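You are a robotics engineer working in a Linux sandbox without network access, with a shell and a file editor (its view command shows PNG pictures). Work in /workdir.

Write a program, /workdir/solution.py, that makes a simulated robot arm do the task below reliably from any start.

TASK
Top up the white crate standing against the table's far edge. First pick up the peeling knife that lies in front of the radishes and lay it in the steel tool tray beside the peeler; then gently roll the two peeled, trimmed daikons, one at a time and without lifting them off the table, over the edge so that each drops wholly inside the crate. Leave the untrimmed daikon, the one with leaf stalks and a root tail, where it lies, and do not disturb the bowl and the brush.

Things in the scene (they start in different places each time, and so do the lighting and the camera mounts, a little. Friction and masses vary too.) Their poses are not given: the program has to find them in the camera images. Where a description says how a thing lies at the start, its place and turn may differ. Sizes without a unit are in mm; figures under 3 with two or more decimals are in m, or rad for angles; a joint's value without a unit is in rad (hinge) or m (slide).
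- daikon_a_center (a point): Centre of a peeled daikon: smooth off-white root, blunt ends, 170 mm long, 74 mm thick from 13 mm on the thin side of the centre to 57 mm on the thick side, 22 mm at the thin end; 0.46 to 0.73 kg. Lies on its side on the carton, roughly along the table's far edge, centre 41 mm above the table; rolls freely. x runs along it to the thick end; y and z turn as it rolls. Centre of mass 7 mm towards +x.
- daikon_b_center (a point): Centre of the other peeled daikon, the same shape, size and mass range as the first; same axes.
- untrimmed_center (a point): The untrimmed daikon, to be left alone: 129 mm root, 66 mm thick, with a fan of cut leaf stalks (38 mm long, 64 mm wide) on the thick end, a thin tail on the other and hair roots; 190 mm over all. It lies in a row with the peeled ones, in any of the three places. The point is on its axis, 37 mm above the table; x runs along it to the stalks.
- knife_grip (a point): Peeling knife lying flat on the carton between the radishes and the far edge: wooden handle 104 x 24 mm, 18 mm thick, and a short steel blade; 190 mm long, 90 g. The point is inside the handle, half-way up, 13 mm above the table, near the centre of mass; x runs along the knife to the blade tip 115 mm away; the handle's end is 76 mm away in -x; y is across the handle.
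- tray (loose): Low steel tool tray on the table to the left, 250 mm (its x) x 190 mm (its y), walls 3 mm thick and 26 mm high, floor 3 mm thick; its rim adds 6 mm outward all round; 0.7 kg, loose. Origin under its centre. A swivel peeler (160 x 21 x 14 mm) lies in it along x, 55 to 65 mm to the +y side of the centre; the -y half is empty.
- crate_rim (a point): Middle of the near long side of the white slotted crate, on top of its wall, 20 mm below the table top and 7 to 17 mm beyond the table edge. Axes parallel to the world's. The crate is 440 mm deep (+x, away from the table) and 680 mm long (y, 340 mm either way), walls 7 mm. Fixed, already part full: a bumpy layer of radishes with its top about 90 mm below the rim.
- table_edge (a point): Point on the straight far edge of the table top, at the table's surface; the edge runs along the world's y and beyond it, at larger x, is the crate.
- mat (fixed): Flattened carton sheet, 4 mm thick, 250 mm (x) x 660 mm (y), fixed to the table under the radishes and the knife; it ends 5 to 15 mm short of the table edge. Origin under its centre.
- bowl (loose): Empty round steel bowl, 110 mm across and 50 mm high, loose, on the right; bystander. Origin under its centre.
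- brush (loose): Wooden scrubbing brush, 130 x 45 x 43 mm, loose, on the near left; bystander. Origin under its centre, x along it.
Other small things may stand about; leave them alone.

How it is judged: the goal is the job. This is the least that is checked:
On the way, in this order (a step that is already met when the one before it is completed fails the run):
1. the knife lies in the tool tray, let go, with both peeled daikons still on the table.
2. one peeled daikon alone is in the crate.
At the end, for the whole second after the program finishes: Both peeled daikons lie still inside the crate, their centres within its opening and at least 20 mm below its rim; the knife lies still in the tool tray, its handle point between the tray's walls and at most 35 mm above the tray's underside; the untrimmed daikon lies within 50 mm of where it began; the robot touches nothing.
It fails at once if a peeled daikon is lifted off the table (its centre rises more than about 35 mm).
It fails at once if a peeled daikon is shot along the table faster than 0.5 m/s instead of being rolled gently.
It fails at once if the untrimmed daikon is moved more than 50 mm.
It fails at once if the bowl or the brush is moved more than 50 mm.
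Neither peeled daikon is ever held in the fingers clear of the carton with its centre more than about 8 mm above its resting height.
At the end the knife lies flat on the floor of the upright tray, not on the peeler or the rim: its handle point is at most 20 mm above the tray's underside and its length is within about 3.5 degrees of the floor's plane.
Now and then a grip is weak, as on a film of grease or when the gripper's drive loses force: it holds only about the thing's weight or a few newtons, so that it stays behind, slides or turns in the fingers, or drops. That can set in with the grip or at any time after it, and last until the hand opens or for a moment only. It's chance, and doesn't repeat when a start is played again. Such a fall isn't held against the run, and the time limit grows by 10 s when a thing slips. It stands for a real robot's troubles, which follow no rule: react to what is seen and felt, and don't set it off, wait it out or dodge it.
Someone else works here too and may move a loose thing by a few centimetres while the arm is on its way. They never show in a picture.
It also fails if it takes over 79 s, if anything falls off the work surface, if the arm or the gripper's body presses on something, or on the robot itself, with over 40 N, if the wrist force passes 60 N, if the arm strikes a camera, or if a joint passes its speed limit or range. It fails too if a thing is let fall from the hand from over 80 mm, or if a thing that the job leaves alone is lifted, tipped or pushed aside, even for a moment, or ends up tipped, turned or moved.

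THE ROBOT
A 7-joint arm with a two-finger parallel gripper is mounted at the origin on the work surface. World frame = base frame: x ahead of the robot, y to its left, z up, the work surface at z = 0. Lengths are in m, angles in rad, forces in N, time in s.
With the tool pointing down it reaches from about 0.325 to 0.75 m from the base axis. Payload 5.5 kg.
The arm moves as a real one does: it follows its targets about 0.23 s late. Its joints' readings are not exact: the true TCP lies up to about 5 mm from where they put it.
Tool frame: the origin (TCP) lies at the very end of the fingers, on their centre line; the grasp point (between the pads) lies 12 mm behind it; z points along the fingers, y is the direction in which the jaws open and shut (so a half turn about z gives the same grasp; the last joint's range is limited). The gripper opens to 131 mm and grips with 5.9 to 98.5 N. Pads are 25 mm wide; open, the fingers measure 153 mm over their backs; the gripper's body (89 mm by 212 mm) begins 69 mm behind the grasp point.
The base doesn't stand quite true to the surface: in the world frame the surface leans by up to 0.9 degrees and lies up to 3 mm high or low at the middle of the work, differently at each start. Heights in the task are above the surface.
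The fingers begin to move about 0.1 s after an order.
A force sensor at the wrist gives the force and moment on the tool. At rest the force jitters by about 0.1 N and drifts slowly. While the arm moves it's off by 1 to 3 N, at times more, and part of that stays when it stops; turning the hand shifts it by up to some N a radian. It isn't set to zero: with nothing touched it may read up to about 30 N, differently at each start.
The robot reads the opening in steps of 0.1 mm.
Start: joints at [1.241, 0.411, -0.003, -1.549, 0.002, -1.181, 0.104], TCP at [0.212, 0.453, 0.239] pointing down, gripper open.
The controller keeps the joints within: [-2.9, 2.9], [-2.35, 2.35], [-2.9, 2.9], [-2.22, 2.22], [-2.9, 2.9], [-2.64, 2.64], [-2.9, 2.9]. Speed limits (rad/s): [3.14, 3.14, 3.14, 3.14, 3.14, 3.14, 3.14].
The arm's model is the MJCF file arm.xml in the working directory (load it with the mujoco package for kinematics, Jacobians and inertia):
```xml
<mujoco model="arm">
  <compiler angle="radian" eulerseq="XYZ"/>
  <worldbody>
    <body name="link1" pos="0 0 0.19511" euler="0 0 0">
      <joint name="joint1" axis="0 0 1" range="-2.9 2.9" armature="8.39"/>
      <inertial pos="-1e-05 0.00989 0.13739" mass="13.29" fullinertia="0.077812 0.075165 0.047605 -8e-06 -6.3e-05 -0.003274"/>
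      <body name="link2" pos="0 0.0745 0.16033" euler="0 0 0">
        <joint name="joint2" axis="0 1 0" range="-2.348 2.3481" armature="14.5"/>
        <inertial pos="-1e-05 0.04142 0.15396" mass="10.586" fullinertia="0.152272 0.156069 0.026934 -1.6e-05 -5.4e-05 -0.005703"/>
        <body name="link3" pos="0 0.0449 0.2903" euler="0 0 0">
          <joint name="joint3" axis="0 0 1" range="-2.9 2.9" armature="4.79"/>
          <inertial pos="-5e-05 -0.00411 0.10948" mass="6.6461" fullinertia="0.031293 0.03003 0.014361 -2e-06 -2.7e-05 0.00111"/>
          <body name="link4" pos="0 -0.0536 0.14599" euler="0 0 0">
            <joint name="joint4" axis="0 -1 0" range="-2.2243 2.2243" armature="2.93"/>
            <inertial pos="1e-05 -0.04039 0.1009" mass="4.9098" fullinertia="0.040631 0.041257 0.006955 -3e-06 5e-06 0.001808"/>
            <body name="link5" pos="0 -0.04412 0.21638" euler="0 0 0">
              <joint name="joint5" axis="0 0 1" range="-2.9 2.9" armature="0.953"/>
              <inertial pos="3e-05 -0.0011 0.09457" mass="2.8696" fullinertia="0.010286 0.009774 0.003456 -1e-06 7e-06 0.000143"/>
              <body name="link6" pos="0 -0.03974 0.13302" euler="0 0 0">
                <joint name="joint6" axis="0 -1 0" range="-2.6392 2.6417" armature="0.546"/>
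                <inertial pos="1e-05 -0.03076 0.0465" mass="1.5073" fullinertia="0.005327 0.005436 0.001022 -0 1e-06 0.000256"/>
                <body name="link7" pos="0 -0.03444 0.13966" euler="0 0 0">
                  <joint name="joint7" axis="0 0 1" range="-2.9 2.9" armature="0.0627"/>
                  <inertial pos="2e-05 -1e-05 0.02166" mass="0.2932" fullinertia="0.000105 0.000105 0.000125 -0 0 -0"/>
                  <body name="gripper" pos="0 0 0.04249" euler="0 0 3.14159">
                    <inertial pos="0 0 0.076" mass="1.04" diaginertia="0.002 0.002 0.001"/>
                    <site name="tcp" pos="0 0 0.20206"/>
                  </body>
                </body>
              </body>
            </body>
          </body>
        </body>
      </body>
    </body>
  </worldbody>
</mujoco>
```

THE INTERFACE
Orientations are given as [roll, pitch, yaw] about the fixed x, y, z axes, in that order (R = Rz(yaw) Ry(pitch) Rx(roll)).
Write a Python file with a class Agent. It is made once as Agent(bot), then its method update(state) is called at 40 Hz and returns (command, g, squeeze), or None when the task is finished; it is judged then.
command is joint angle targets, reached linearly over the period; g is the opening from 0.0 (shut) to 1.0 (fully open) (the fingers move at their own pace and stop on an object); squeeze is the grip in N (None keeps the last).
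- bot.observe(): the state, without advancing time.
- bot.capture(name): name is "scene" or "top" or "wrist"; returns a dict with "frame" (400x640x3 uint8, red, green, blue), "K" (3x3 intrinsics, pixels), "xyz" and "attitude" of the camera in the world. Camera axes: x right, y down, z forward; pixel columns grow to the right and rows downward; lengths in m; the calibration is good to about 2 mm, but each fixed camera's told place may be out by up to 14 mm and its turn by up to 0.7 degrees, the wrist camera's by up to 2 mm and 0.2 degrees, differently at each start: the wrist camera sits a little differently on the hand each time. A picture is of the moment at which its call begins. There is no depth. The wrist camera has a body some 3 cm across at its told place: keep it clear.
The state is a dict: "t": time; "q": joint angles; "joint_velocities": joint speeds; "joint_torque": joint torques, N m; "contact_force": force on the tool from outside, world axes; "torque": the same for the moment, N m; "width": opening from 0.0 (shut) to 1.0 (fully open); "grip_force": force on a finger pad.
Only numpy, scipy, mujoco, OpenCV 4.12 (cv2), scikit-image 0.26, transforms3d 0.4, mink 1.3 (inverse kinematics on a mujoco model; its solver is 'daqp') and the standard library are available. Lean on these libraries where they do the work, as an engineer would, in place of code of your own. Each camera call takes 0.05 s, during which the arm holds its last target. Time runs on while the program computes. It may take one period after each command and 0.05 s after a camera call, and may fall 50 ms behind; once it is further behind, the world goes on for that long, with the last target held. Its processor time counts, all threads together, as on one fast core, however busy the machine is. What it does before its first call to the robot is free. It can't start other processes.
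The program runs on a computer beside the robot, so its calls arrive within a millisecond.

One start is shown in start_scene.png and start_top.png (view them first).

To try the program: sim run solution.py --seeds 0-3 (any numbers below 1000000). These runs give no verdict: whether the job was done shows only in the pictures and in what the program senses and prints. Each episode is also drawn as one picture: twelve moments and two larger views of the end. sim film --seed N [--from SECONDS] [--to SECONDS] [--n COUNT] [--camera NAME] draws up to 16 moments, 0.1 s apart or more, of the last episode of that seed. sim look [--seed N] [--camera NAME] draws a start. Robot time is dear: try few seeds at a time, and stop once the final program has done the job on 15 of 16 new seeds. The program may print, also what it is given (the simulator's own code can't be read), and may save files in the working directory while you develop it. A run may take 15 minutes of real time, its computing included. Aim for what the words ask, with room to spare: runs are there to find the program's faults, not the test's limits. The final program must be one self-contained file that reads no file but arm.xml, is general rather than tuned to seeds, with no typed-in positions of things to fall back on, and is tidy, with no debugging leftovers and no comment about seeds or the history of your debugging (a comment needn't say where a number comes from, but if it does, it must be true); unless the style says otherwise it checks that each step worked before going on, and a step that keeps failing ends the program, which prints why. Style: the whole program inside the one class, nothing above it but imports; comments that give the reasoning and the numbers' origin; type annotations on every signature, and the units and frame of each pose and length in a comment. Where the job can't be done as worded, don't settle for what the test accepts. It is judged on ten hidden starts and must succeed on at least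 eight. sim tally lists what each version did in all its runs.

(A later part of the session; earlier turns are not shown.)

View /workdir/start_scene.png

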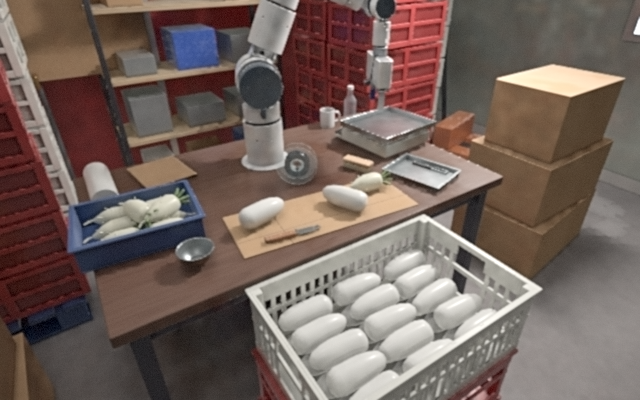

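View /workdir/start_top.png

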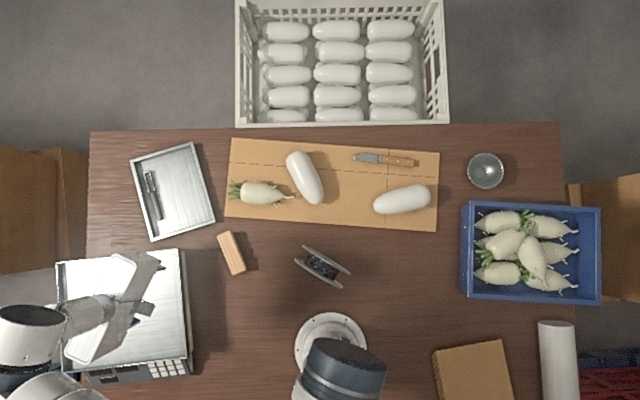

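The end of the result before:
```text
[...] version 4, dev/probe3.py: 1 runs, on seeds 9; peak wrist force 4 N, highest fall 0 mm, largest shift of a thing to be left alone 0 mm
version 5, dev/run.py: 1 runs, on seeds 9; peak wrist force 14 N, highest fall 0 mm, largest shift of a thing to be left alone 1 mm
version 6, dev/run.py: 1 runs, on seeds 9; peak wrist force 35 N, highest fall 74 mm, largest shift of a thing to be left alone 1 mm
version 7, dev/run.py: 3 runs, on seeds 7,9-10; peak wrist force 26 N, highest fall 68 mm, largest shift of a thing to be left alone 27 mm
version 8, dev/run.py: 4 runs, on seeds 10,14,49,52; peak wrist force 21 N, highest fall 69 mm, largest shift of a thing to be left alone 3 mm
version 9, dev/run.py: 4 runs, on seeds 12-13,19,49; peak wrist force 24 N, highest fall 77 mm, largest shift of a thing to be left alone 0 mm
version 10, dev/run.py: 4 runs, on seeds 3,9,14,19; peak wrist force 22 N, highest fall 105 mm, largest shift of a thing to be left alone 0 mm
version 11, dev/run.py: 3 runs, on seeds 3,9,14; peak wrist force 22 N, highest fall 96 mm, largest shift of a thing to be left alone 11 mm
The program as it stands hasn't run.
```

```bash
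cd /workdir && sim --help; sim tally --help; cat dev/last.txt; ls -la . dev; cat dev/probe2.py; echo ------; diff dev/probe2.py dev/probe3.py
```

```text
usage: sim [-h] {run,look,film,tally} ...

positional arguments:
  {run,look,film,tally}

options:
  -h, --help            show this help message and exit
usage: sim tally [-h] [program]

positional arguments:
  program

options:
  -h, --help  show this help message and exit
seed 9: ran (55.7 s, 1.7 s of it while the program computed)
  peaks (forces smoothed over 0.04 s; joint_speed as a share of its limit): {'wrist_N': 19.86, 'joint_speed': 0.67}
  printed:
       4.1 moved knife [-40.  10. -12.]
       touch 0.7 mm, plane [-2.2 -6.7 -3.3] edge 0.690 crate -0.070
       inject drop 2 [0.5160795  0.46641212 0.13490957 0.07511548]
       12.7 moved tray [35.  3. -9.]
     12.8 s  the knife slipped out on the way
       touch -2.1 mm, plane [-2.2 -6.7 -3.3] edge 0.690 crate -0.070
       touch 1.2 mm, plane [-2.2 -6.7 -3.3] edge 0.690 crate -0.070
       knife in tray at [ 20. -35.]
     25.1 s  the knife lies in the tray
     34.0 s  a daikon rolled over the edge after 0 turn(s) and 1 stroke(s)
     36.7 s  it lies in the crate near x = 0.92 m, y = -0.20 m
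       slide dz -1.2..0.0 mm  Fz 1.2..19.3
       turn 38.3-44.9 dx 72 dy -71 dyaw 60
     50.4 s  a daikon rolled over the edge after 1 turn(s) and 1 stroke(s)
     52.8 s  it lies in the crate near x = 0.96 m, y = 0.02 m
     54.4 s  done
       dump 1799217785193535
seed 14: ran (51.87 s, 2.42 s of it while the program computed)
  peaks (forces smoothed over 0.04 s; joint_speed as a share of its limit): {'wrist_N': 20.45, 'joint_speed': 0.66}
  printed:
       4.3 moved knife [-31.  13.  -6.]
       touch 0.6 mm, plane [-1.2  9.1 -4.6] edge 0.694 crate -0.044
       inject drop 1 [ 0.5689833   0.30077759  0.13649561 -0.84371766]
       12.5 moved tray [34.  1. -9.]
     12.6 s  the knife slipped out on the way
       knife in tray at [ 14. -50.]
     15.5 s  the knife lies in the tray
       slide dz -1.7..0.0 mm  Fz 3.6..22.6
       turn 19.8-25.0 dx -2 dy 53 dyaw -40
     30.5 s  a daikon rolled over the edge after 1 turn(s) and 1 stroke(s)
     33.1 s  it lies in the crate near x = 0.82 m, y = -0.19 m
       slide dz -0.1..0.0 mm  Fz -0.1..19.9
       turn 34.7-41.3 dx 44 dy -39 dyaw -70
     46.4 s  a daikon rolled over the edge after 1 turn(s) and 1 stroke(s)
     49.0 s  it lies in the crate near x = 0.96 m, y = 0.01 m
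     50.6 s  done
       dump 1799217769021959
seed 3: ran (56.91 s, 2.06 s of it while the program computed)
  peaks (forces smoothed over 0.04 s; joint_speed as a share of its limit): {'wrist_N': 21.8, 'joint_speed': 0.69}
  printed:
       4.6 moved knife [-36.   9.  -8.]
       touch 1.6 mm, plane [-3.2 12.9  6.2] edge 0.690 crate -0.065
       inject drop 0 [0.53901719 0.27185354 0.14502963 1.69173045]
     11.5 s  the knife slipped out on the way
       12.8 moved tray [34.  1. -9.]
       touch 2.9 mm, plane [-3.2 12.9  6.2] edge 0.690 crate -0.065
       touch -7.2 mm, plane [-3.2 12.9  6.2] edge 0.690 crate -0.065
       knife in tray at [ 20. -36.]
     25.2 s  the knife lies in the tray
     34.1 s  a daikon rolled over the edge after 0 turn(s) and 1 stroke(s)
     36.6 s  it lies in the crate near x = 0.96 m, y = -0.03 m
       slide dz -0.3..0.0 mm  Fz 4.3..22.6
       turn 38.4-44.8 dx 3 dy 3 dyaw -85
     50.6 s  a daikon rolled over the edge after 1 turn(s) and 1 stroke(s)
     54.0 s  it lies in the crate near x = 0.96 m, y = -0.28 m
     55.6 s  done
       dump 1799217775929600
seed 3 drawn, picture: /workdir/pics/film_26_3.png
seed 9 drawn, picture: /workdir/pics/film_26_9.png
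seed 14 drawn, picture: /workdir/pics/film_26_14.png
3 run
.:
total 16732
drwxr-xr-x  4 agent agent    4096 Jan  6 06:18 .
drwxr-xr-x 23 root  root     4096 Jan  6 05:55 ..
-rw-r--r--  1 agent agent    2440 Jan  1  1970 arm.xml
drwxr-xr-x  3 agent agent    4096 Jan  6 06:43 dev
-rw-r--r--  1 agent agent 5380380 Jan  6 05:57 m.png
-rw-r--r--  1 agent agent 2361348 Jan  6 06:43 m0.png
-rw-r--r--  1 agent agent 5680522 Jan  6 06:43 m1.png
-rw-r--r--  1 agent agent 2852783 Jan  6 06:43 m2.png
drwxr-xr-x  2 agent agent    4096 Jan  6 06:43 pics
-rw-r--r--  1 agent agent   72754 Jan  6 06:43 solution.py
-rw-r--r--  1 agent agent  382336 Jan  1  1970 start_scene.png
-rw-r--r--  1 agent agent  371503 Jan  1  1970 start_top.png

dev:
total 306184
drwxr-xr-x 3 agent agent     4096 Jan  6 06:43 .
drwxr-xr-x 4 agent agent     4096 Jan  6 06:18 ..
-rw-r--r-- 1 agent agent     1406 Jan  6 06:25 aud.py
-rw-r--r-- 1 agent agent     1914 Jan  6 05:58 base.py
-rw-r--r-- 1 agent agent     1125 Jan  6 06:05 col.py
-rw-r--r-- 1 agent agent     2696 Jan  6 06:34 dbg.py
-rw-r--r-- 1 agent agent      247 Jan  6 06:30 ed.py
-rwxr-xr-x 1 agent agent      332 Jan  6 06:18 go.sh
-rwxr-xr-x 1 agent agent      346 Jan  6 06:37 goi.sh
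-rw-r--r-- 1 agent agent      942 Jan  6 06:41 inject.py
-rw-r--r-- 1 agent agent     3320 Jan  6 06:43 last.txt
-rw-r--r-- 1 agent agent     1358 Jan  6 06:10 meas.py
-rw-r--r-- 1 agent agent     2034 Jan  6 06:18 off.py
drwxr-xr-x 2 agent agent     4096 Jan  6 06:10 old
-rw-r--r-- 1 agent agent     3785 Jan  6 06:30 plan.py
-rw-r--r-- 1 agent agent      669 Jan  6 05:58 probe0.py
-rw-r--r-- 1 agent agent     2447 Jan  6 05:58 probe1.py
-rw-r--r-- 1 agent agent     2860 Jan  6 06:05 probe2.py
-rw-r--r-- 1 agent agent     2798 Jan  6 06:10 probe3.py
-rw-r--r-- 1 agent agent      847 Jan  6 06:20 redo.py
-rw-r--r-- 1 agent agent    76061 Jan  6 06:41 run.py
-rw-r--r-- 1 agent agent 29827937 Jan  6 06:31 s10.pkl
-rw-r--r-- 1 agent agent 35648181 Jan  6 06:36 s12.pkl
-rw-r--r-- 1 agent agent 28993983 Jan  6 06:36 s13.pkl
-rw-r--r-- 1 agent agent 31491548 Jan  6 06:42 s14.pkl
-rw-r--r-- 1 agent agent 35648153 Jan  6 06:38 s19.pkl
-rw-r--r-- 1 agent agent 35628767 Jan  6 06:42 s3.pkl
-rw-r--r-- 1 agent agent 28192581 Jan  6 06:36 s49.pkl
-rw-r--r-- 1 agent agent 32328266 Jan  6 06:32 s52.pkl
-rw-r--r-- 1 agent agent 21591215 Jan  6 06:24 s7.pkl
-rw-r--r-- 1 agent agent 33980905 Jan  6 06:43 s9.pkl
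-rw-r--r-- 1 agent agent      738 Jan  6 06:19 show.py
-rw-r--r-- 1 agent agent      803 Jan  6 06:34 surv.py
-rw-r--r-- 1 agent agent      442 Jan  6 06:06 tex.py
-rw-r--r-- 1 agent agent      371 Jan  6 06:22 tr.py
import numpy as np, mujoco, mink, pickle, time, os
from scipy.spatial.transform import Rotation
np.set_printoptions(precision=4,suppress=True,linewidth=200)
class Base:
    def __init__(s,bot):
        s.bot=bot
        s.m=mujoco.MjModel.from_xml_path('arm.xml');s.d=mujoco.MjData(s.m)
        s.cfg=mink.Configuration(s.m)
        s.task=mink.FrameTask('tcp','site',1.0,0.5,lm_damping=1e-3)
        s.post=mink.PostureTask(s.m,cost=[0,0,0.02,0,0,0,0]); s.post.set_target(np.zeros(7))
        s.lim=[mink.ConfigurationLimit(s.m)]
        s.st=bot.observe(); s.q=np.array(s.st['q']); s.cfg.update(s.q)
        s.pose=s.fk(s.q); s.g=1.;s.sq=20.;s.log=[];s.pics=[]
        s.gen=s.run()
    def fk(s,q):
        s.d.qpos[:]=q;mujoco.mj_kinematics(s.m,s.d);R=s.d.site_xmat[0].reshape(3,3)
        return np.r_[s.d.site_xpos[0],np.arctan2(R[1,0],R[0,0])]
    def cmd(s,p):
        R=Rotation.from_euler('xyz',[np.pi,0,p[3]]).as_matrix()
        s.task.set_target(mink.SE3.from_rotation_and_translation(mink.SO3.from_matrix(R),p[:3]))
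        for _ in range(2):
            s.cfg.integrate_inplace(mink.solve_ik(s.cfg,[s.task,s.post],1.,'daqp',damping=1e-6,limits=s.lim),1.)
        s.q=s.cfg.q.copy();s.pose=np.array(p)
    def move(s,p,T):
        a=s.pose.copy();n=int(T*40)
        for i in range(1,n+1):
            u=i/n;s.cmd(a+(np.array(p)-a)*u**3*(10-15*u+6*u*u));yield
    def wait(s,T):
        for i in range(int(T*40)):yield
    def snap(s,*names):
        for n in names:
            c=s.bot.capture(n);c['name']=n;c['tcp']=s.fk(s.st['q']);c['q']=s.st['q'];s.pics.append(c)
    def update(s,st):
        s.st=st
        s.log.append(np.r_[st['t'],s.pose,s.fk(st['q']),st['contact_force'],st['width'],st['grip_force']])
        try: next(s.gen)
        except StopIteration:
            pickle.dump((s.pics,np.array(s.log)),open('dev/d_%d.pkl'%time.time_ns(),'wb'));return None
        return s.q,s.g,s.sq
class Agent(Base):
    def run(s):
        s.g=.25
        yield from s.move([.57,.13,.15,0],1.8); yield from s.move([.56,.13,.025,0],.8);yield from s.wait(.6)
        f0=np.array(s.st['contact_force'])
        while s.st['contact_force'][2]-f0[2]<4 and s.pose[2]>-.02:
            s.cmd(s.pose-[0,0,.015/40,0]);yield
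        p=s.fk(s.st['q']);print('touch',p,s.pose)
        s.cmd(np.r_[s.pose[:2],p[2]+.002,0]);yield from s.wait(.6)
        yield from s.move([.56,.13,.15,0],.7)
        yield from s.move([.405,-.218,.15,0],1.4);yield from s.wait(.4);s.snap('wrist')
        yield from s.move([.405,-.218,.025,0],.9);yield from s.wait(.5);s.snap('wrist')
        for i in range(50): s.cmd(s.pose+[.001,0,0,0]);yield
        for i in range(3):
            yield from s.wait(.3);s.snap('wrist')
        for i in range(4):
            for i in range(36): s.cmd(s.pose+[.00125,0,0,0]);yield
            s.snap('wrist')
        yield from s.wait(1)
------
42,58c42,58
<         s.g=.25
<         yield from s.move([.57,.13,.15,0],1.8); yield from s.move([.56,.13,.025,0],.8);yield from s.wait(.6)
<         f0=np.array(s.st['contact_force'])
<         while s.st['contact_force'][2]-f0[2]<4 and s.pose[2]>-.02:
<             s.cmd(s.pose-[0,0,.015/40,0]);yield
<         p=s.fk(s.st['q']);print('touch',p,s.pose)
<         s.cmd(np.r_[s.pose[:2],p[2]+.002,0]);yield from s.wait(.6)
<         yield from s.move([.56,.13,.15,0],.7)
<         yield from s.move([.405,-.218,.15,0],1.4);yield from s.wait(.4);s.snap('wrist')
<         yield from s.move([.405,-.218,.025,0],.9);yield from s.wait(.5);s.snap('wrist')
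<         for i in range(50): s.cmd(s.pose+[.001,0,0,0]);yield
<         for i in range(3):
<             yield from s.wait(.3);s.snap('wrist')
<         for i in range(4):
<             for i in range(36): s.cmd(s.pose+[.00125,0,0,0]);yield
<             s.snap('wrist')
<         yield from s.wait(1)
---
>         s.g=.3
>         yield from s.move([.48,.05,.40,0],1.8);yield from s.wait(.4);s.snap('wrist')
>         yield from s.move([.405,-.222,.11,0],1.4);yield from s.wait(.4);s.snap('wrist')
>         c=.472;r=.037;h=.039
>         for k in range(3):
>             x0=c-r-.0125-.008
>             yield from s.move([x0,-.222,s.pose[2],0],.3)
>             yield from s.move([x0,-.222,.009,0],.7);yield from s.wait(.3);s.snap('wrist')
>             L=.030+r*.8
>             for u in np.linspace(0,1,48):
>                 d=-.008+(L+.008)*(3*u*u-2*u**3)
>                 if d<.030: p=(c-r+d,.009+max(d,0))
>                 else:
>                     f=(d-.03)/r;p=(c+d-r*np.cos(f),h+r*np.sin(f))
>                 s.cmd(np.array([p[0]-.0125,-.222,p[1],0]));yield
>             yield from s.wait(.3);s.snap('wrist');yield from s.wait(.3);s.snap('wrist')
>             c+=L-.005
```

```bash
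cd /workdir && ls -lat pics | grep -v look | head -70; sim run --help; sim film --help
```

```text
total 76276
-rw-r--r-- 1 agent agent 1925335 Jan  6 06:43 film_26_14.png
drwxr-xr-x 2 agent agent    4096 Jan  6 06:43 .
-rw-r--r-- 1 agent agent 1943119 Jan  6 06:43 film_26_9.png
-rw-r--r-- 1 agent agent 1941307 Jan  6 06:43 film_26_3.png
-rw-r--r-- 1 agent agent 1264142 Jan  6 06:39 part_2_12.png
-rw-r--r-- 1 agent agent 1901554 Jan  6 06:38 film_23_19.png
-rw-r--r-- 1 agent agent 1876916 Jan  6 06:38 film_23_14.png
-rw-r--r-- 1 agent agent 1901623 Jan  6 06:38 film_23_9.png
-rw-r--r-- 1 agent agent 1956242 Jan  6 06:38 film_23_3.png
-rw-r--r-- 1 agent agent 1939260 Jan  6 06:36 film_19_49.png
-rw-r--r-- 1 agent agent 1850386 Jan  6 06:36 film_19_19.png
-rw-r--r-- 1 agent agent 1945638 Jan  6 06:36 film_19_13.png
-rw-r--r-- 1 agent agent 1925763 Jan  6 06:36 film_19_12.png
-rw-r--r-- 1 agent agent 1985392 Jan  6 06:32 film_15_52.png
-rw-r--r-- 1 agent agent 1645987 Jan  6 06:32 film_15_49.png
-rw-r--r-- 1 agent agent 1922526 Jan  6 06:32 film_15_14.png
-rw-r--r-- 1 agent agent 1936420 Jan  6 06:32 film_15_10.png
-rw-r--r-- 1 agent agent 1445784 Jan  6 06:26 part_1_9.png
-rw-r--r-- 1 agent agent 1872304 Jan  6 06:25 film_11_10.png
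-rw-r--r-- 1 agent agent 1953319 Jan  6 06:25 film_11_9.png
-rw-r--r-- 1 agent agent 1980199 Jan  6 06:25 film_11_7.png
-rw-r--r-- 1 agent agent 1926345 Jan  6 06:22 film_8_9.png
-rw-r--r-- 1 agent agent 1947216 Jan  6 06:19 film_7_9.png
drwxr-xr-x 4 agent agent    4096 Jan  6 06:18 ..
-rw-r--r-- 1 agent agent 1879116 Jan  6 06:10 film_6_9.png
-rw-r--r-- 1 agent agent 1076210 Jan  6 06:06 part_0_9.png
-rw-r--r-- 1 agent agent 1834868 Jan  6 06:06 film_5_9.png
-rw-r--r-- 1 agent agent 1826361 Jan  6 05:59 film_4_10.png
-rw-r--r-- 1 agent agent 1888713 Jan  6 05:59 film_4_9.png
-rw-r--r-- 1 agent agent 1834909 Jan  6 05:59 film_4_7.png
usage: sim run [-h] [--seeds SEEDS] [--film] program

positional arguments:
  program

options:
  -h, --help     show this help message and exit
  --seeds SEEDS
  --film
usage: sim film [-h] [--seed SEED] [--from START] [--to STOP] [--n N]
                [--camera CAMERA]

options:
  -h, --help       show this help message and exit
  --seed SEED
  --from START
  --to STOP
  --n N
  --camera CAMERA
```

View /workdir/pics/film_6_9.png

View /workdir/pics/film_8_9.png

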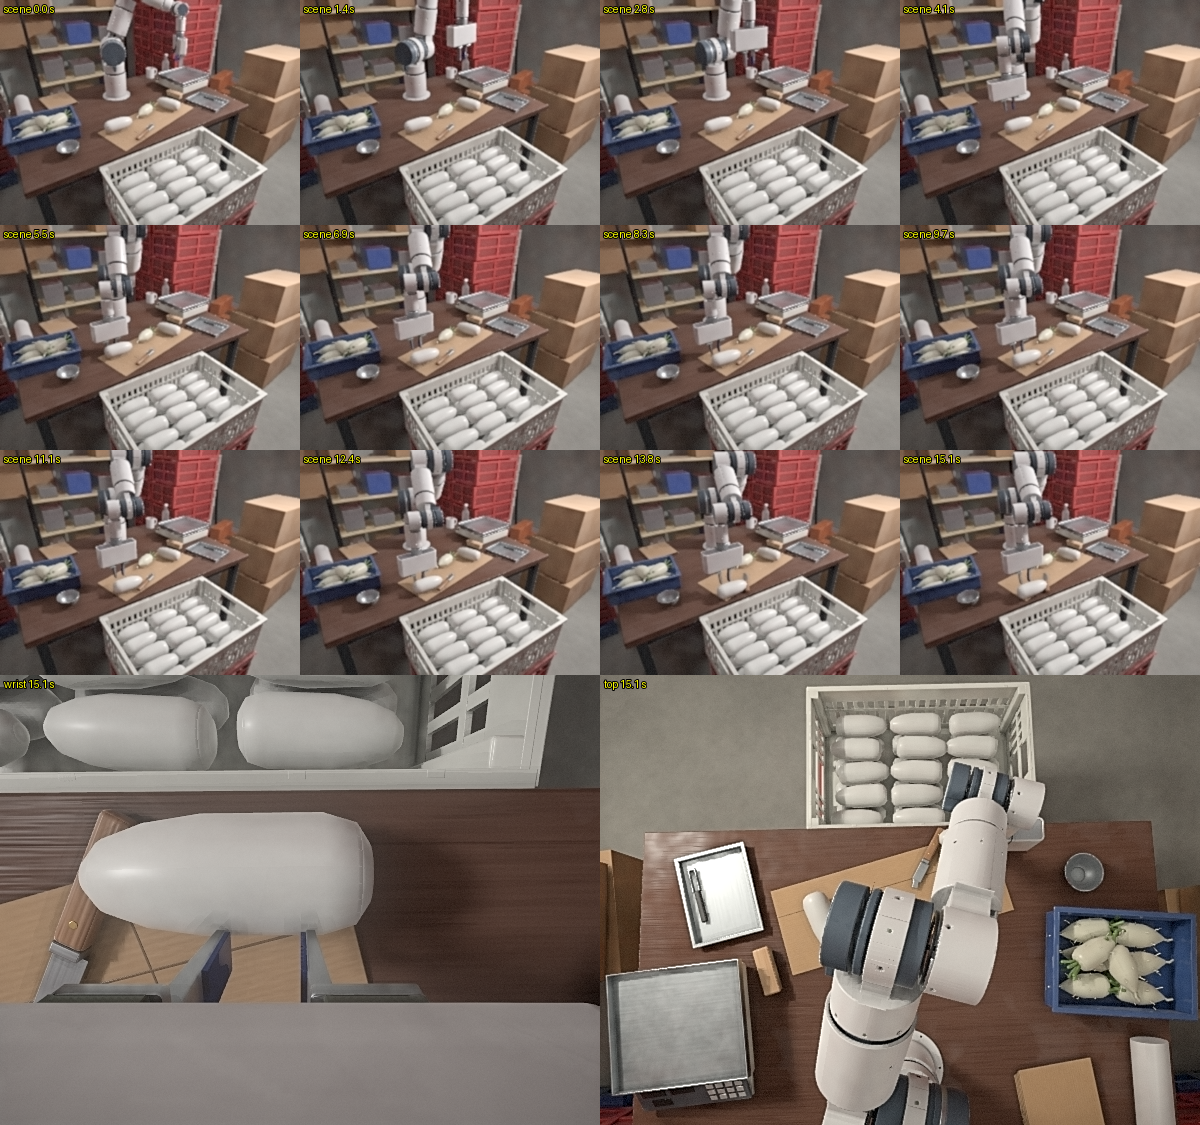

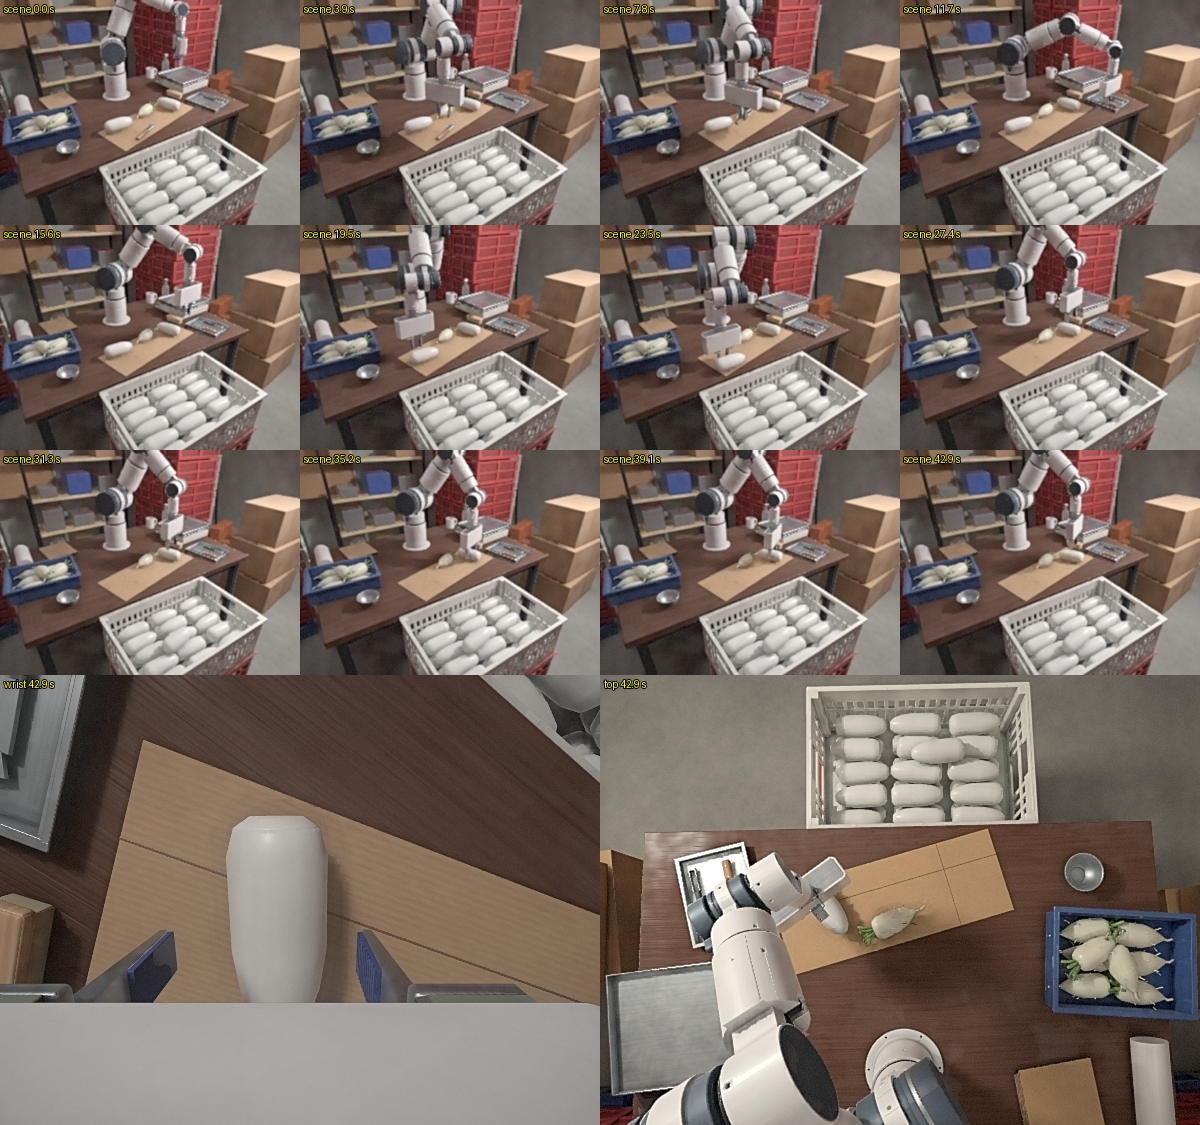

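```bash
cd /workdir && cat > dev/drop.py <<'E'
import mujoco,numpy as np
P=((-0.085,0.011),(-0.076,0.022),(-0.049,0.0325),(-0.013,0.037),(0.057,0.037),(0.077,0.030),(0.085,0.012))
V=' '.join(f'{r*np.cos(a)} {x} {r*np.sin(a)}' for x,r in P for a in np.linspace(0,2*np.pi,48,endpoint=False))
def run(v,gap,yaw,mu):
    rows=''.join(f'<geom type="capsule" size=".035" fromto="{gap+.05+.08*i} -.3 -.145 {gap+.05+.08*i} .3 -.145"/>' for i in range(5))
    m=mujoco.MjModel.from_xml_string(f'''<mujoco><option timestep=".001" cone="elliptic"/><default><geom friction="{mu} .005 .0001" solref=".005 1"/></default><asset><mesh name="d" vertex="{V}"/></asset><worldbody>
    <geom type="box" size=".3 .5 .02" pos="-.3 0 -.02"/><geom type="box" size=".0035 .34 .1" pos="{gap} 0 -.12"/>{rows}
    <body pos="-.03 0 .037" euler="0 0 {yaw}"><freejoint/><geom type="mesh" mesh="d" mass=".6"/></body></worldbody></mujoco>''')
    d=mujoco.MjData(m);c,s=np.cos(np.radians(yaw)),np.sin(np.radians(yaw));d.qvel[:]=[v*c,v*s,0,0,v/.037,0]
    z0=None;best=0
    for i in range(1500):
        mujoco.mj_step(m,d);z=d.xipos[1,2]
        if d.ncon==0: z0=z if z0 is None else z0
        elif z0 is not None: best=max(best,z0-z);z0=None
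    return int(best*1e3)
for yaw in (0,5,10,15):
  print('yaw',yaw)
  for v in (.08,.15,.2,.25,.3,.35): print('  v',v,[[run(v,g,yaw,mu) for g in (.007,.012,.017)] for mu in (.4,.8)])
E
python dev/drop.py
```

```text
yaw 0
  v 0.08 [[73, 82, 86], [70, 82, 87]]
  v 0.15 [[73, 82, 87], [69, 82, 87]]
  v 0.2 [[73, 82, 88], [70, 83, 88]]
  v 0.25 [[69, 82, 88], [71, 83, 89]]
  v 0.3 [[100, 83, 90], [100, 82, 90]]
  v 0.35 [[102, 82, 91], [102, 82, 90]]
yaw 5
  v 0.08 [[74, 80, 80], [72, 81, 79]]
  v 0.15 [[74, 81, 74], [72, 82, 74]]
  v 0.2 [[72, 82, 83], [71, 82, 83]]
  v 0.25 [[69, 83, 84], [71, 82, 82]]
  v 0.3 [[67, 83, 84], [70, 82, 84]]
  v 0.35 [[97, 82, 86], [98, 84, 85]]
yaw 10
  v 0.08 [[70, 79, 87], [68, 79, 87]]
  v 0.15 [[70, 80, 86], [69, 82, 87]]
  v 0.2 [[62, 74, 83], [62, 75, 84]]
  v 0.25 [[62, 72, 81], [62, 74, 83]]
  v 0.3 [[81, 71, 79], [59, 71, 80]]
  v 0.35 [[82, 69, 77], [81, 68, 77]]
yaw 15
  v 0.08 [[64, 71, 88], [57, 72, 85]]
  v 0.15 [[59, 68, 81], [57, 69, 82]]
  v 0.2 [[54, 63, 78], [51, 64, 78]]
  v 0.25 [[52, 59, 76], [49, 59, 75]]
  v 0.3 [[71, 61, 68], [71, 58, 68]]
  v 0.35 [[74, 61, 67], [74, 56, 66]]
```

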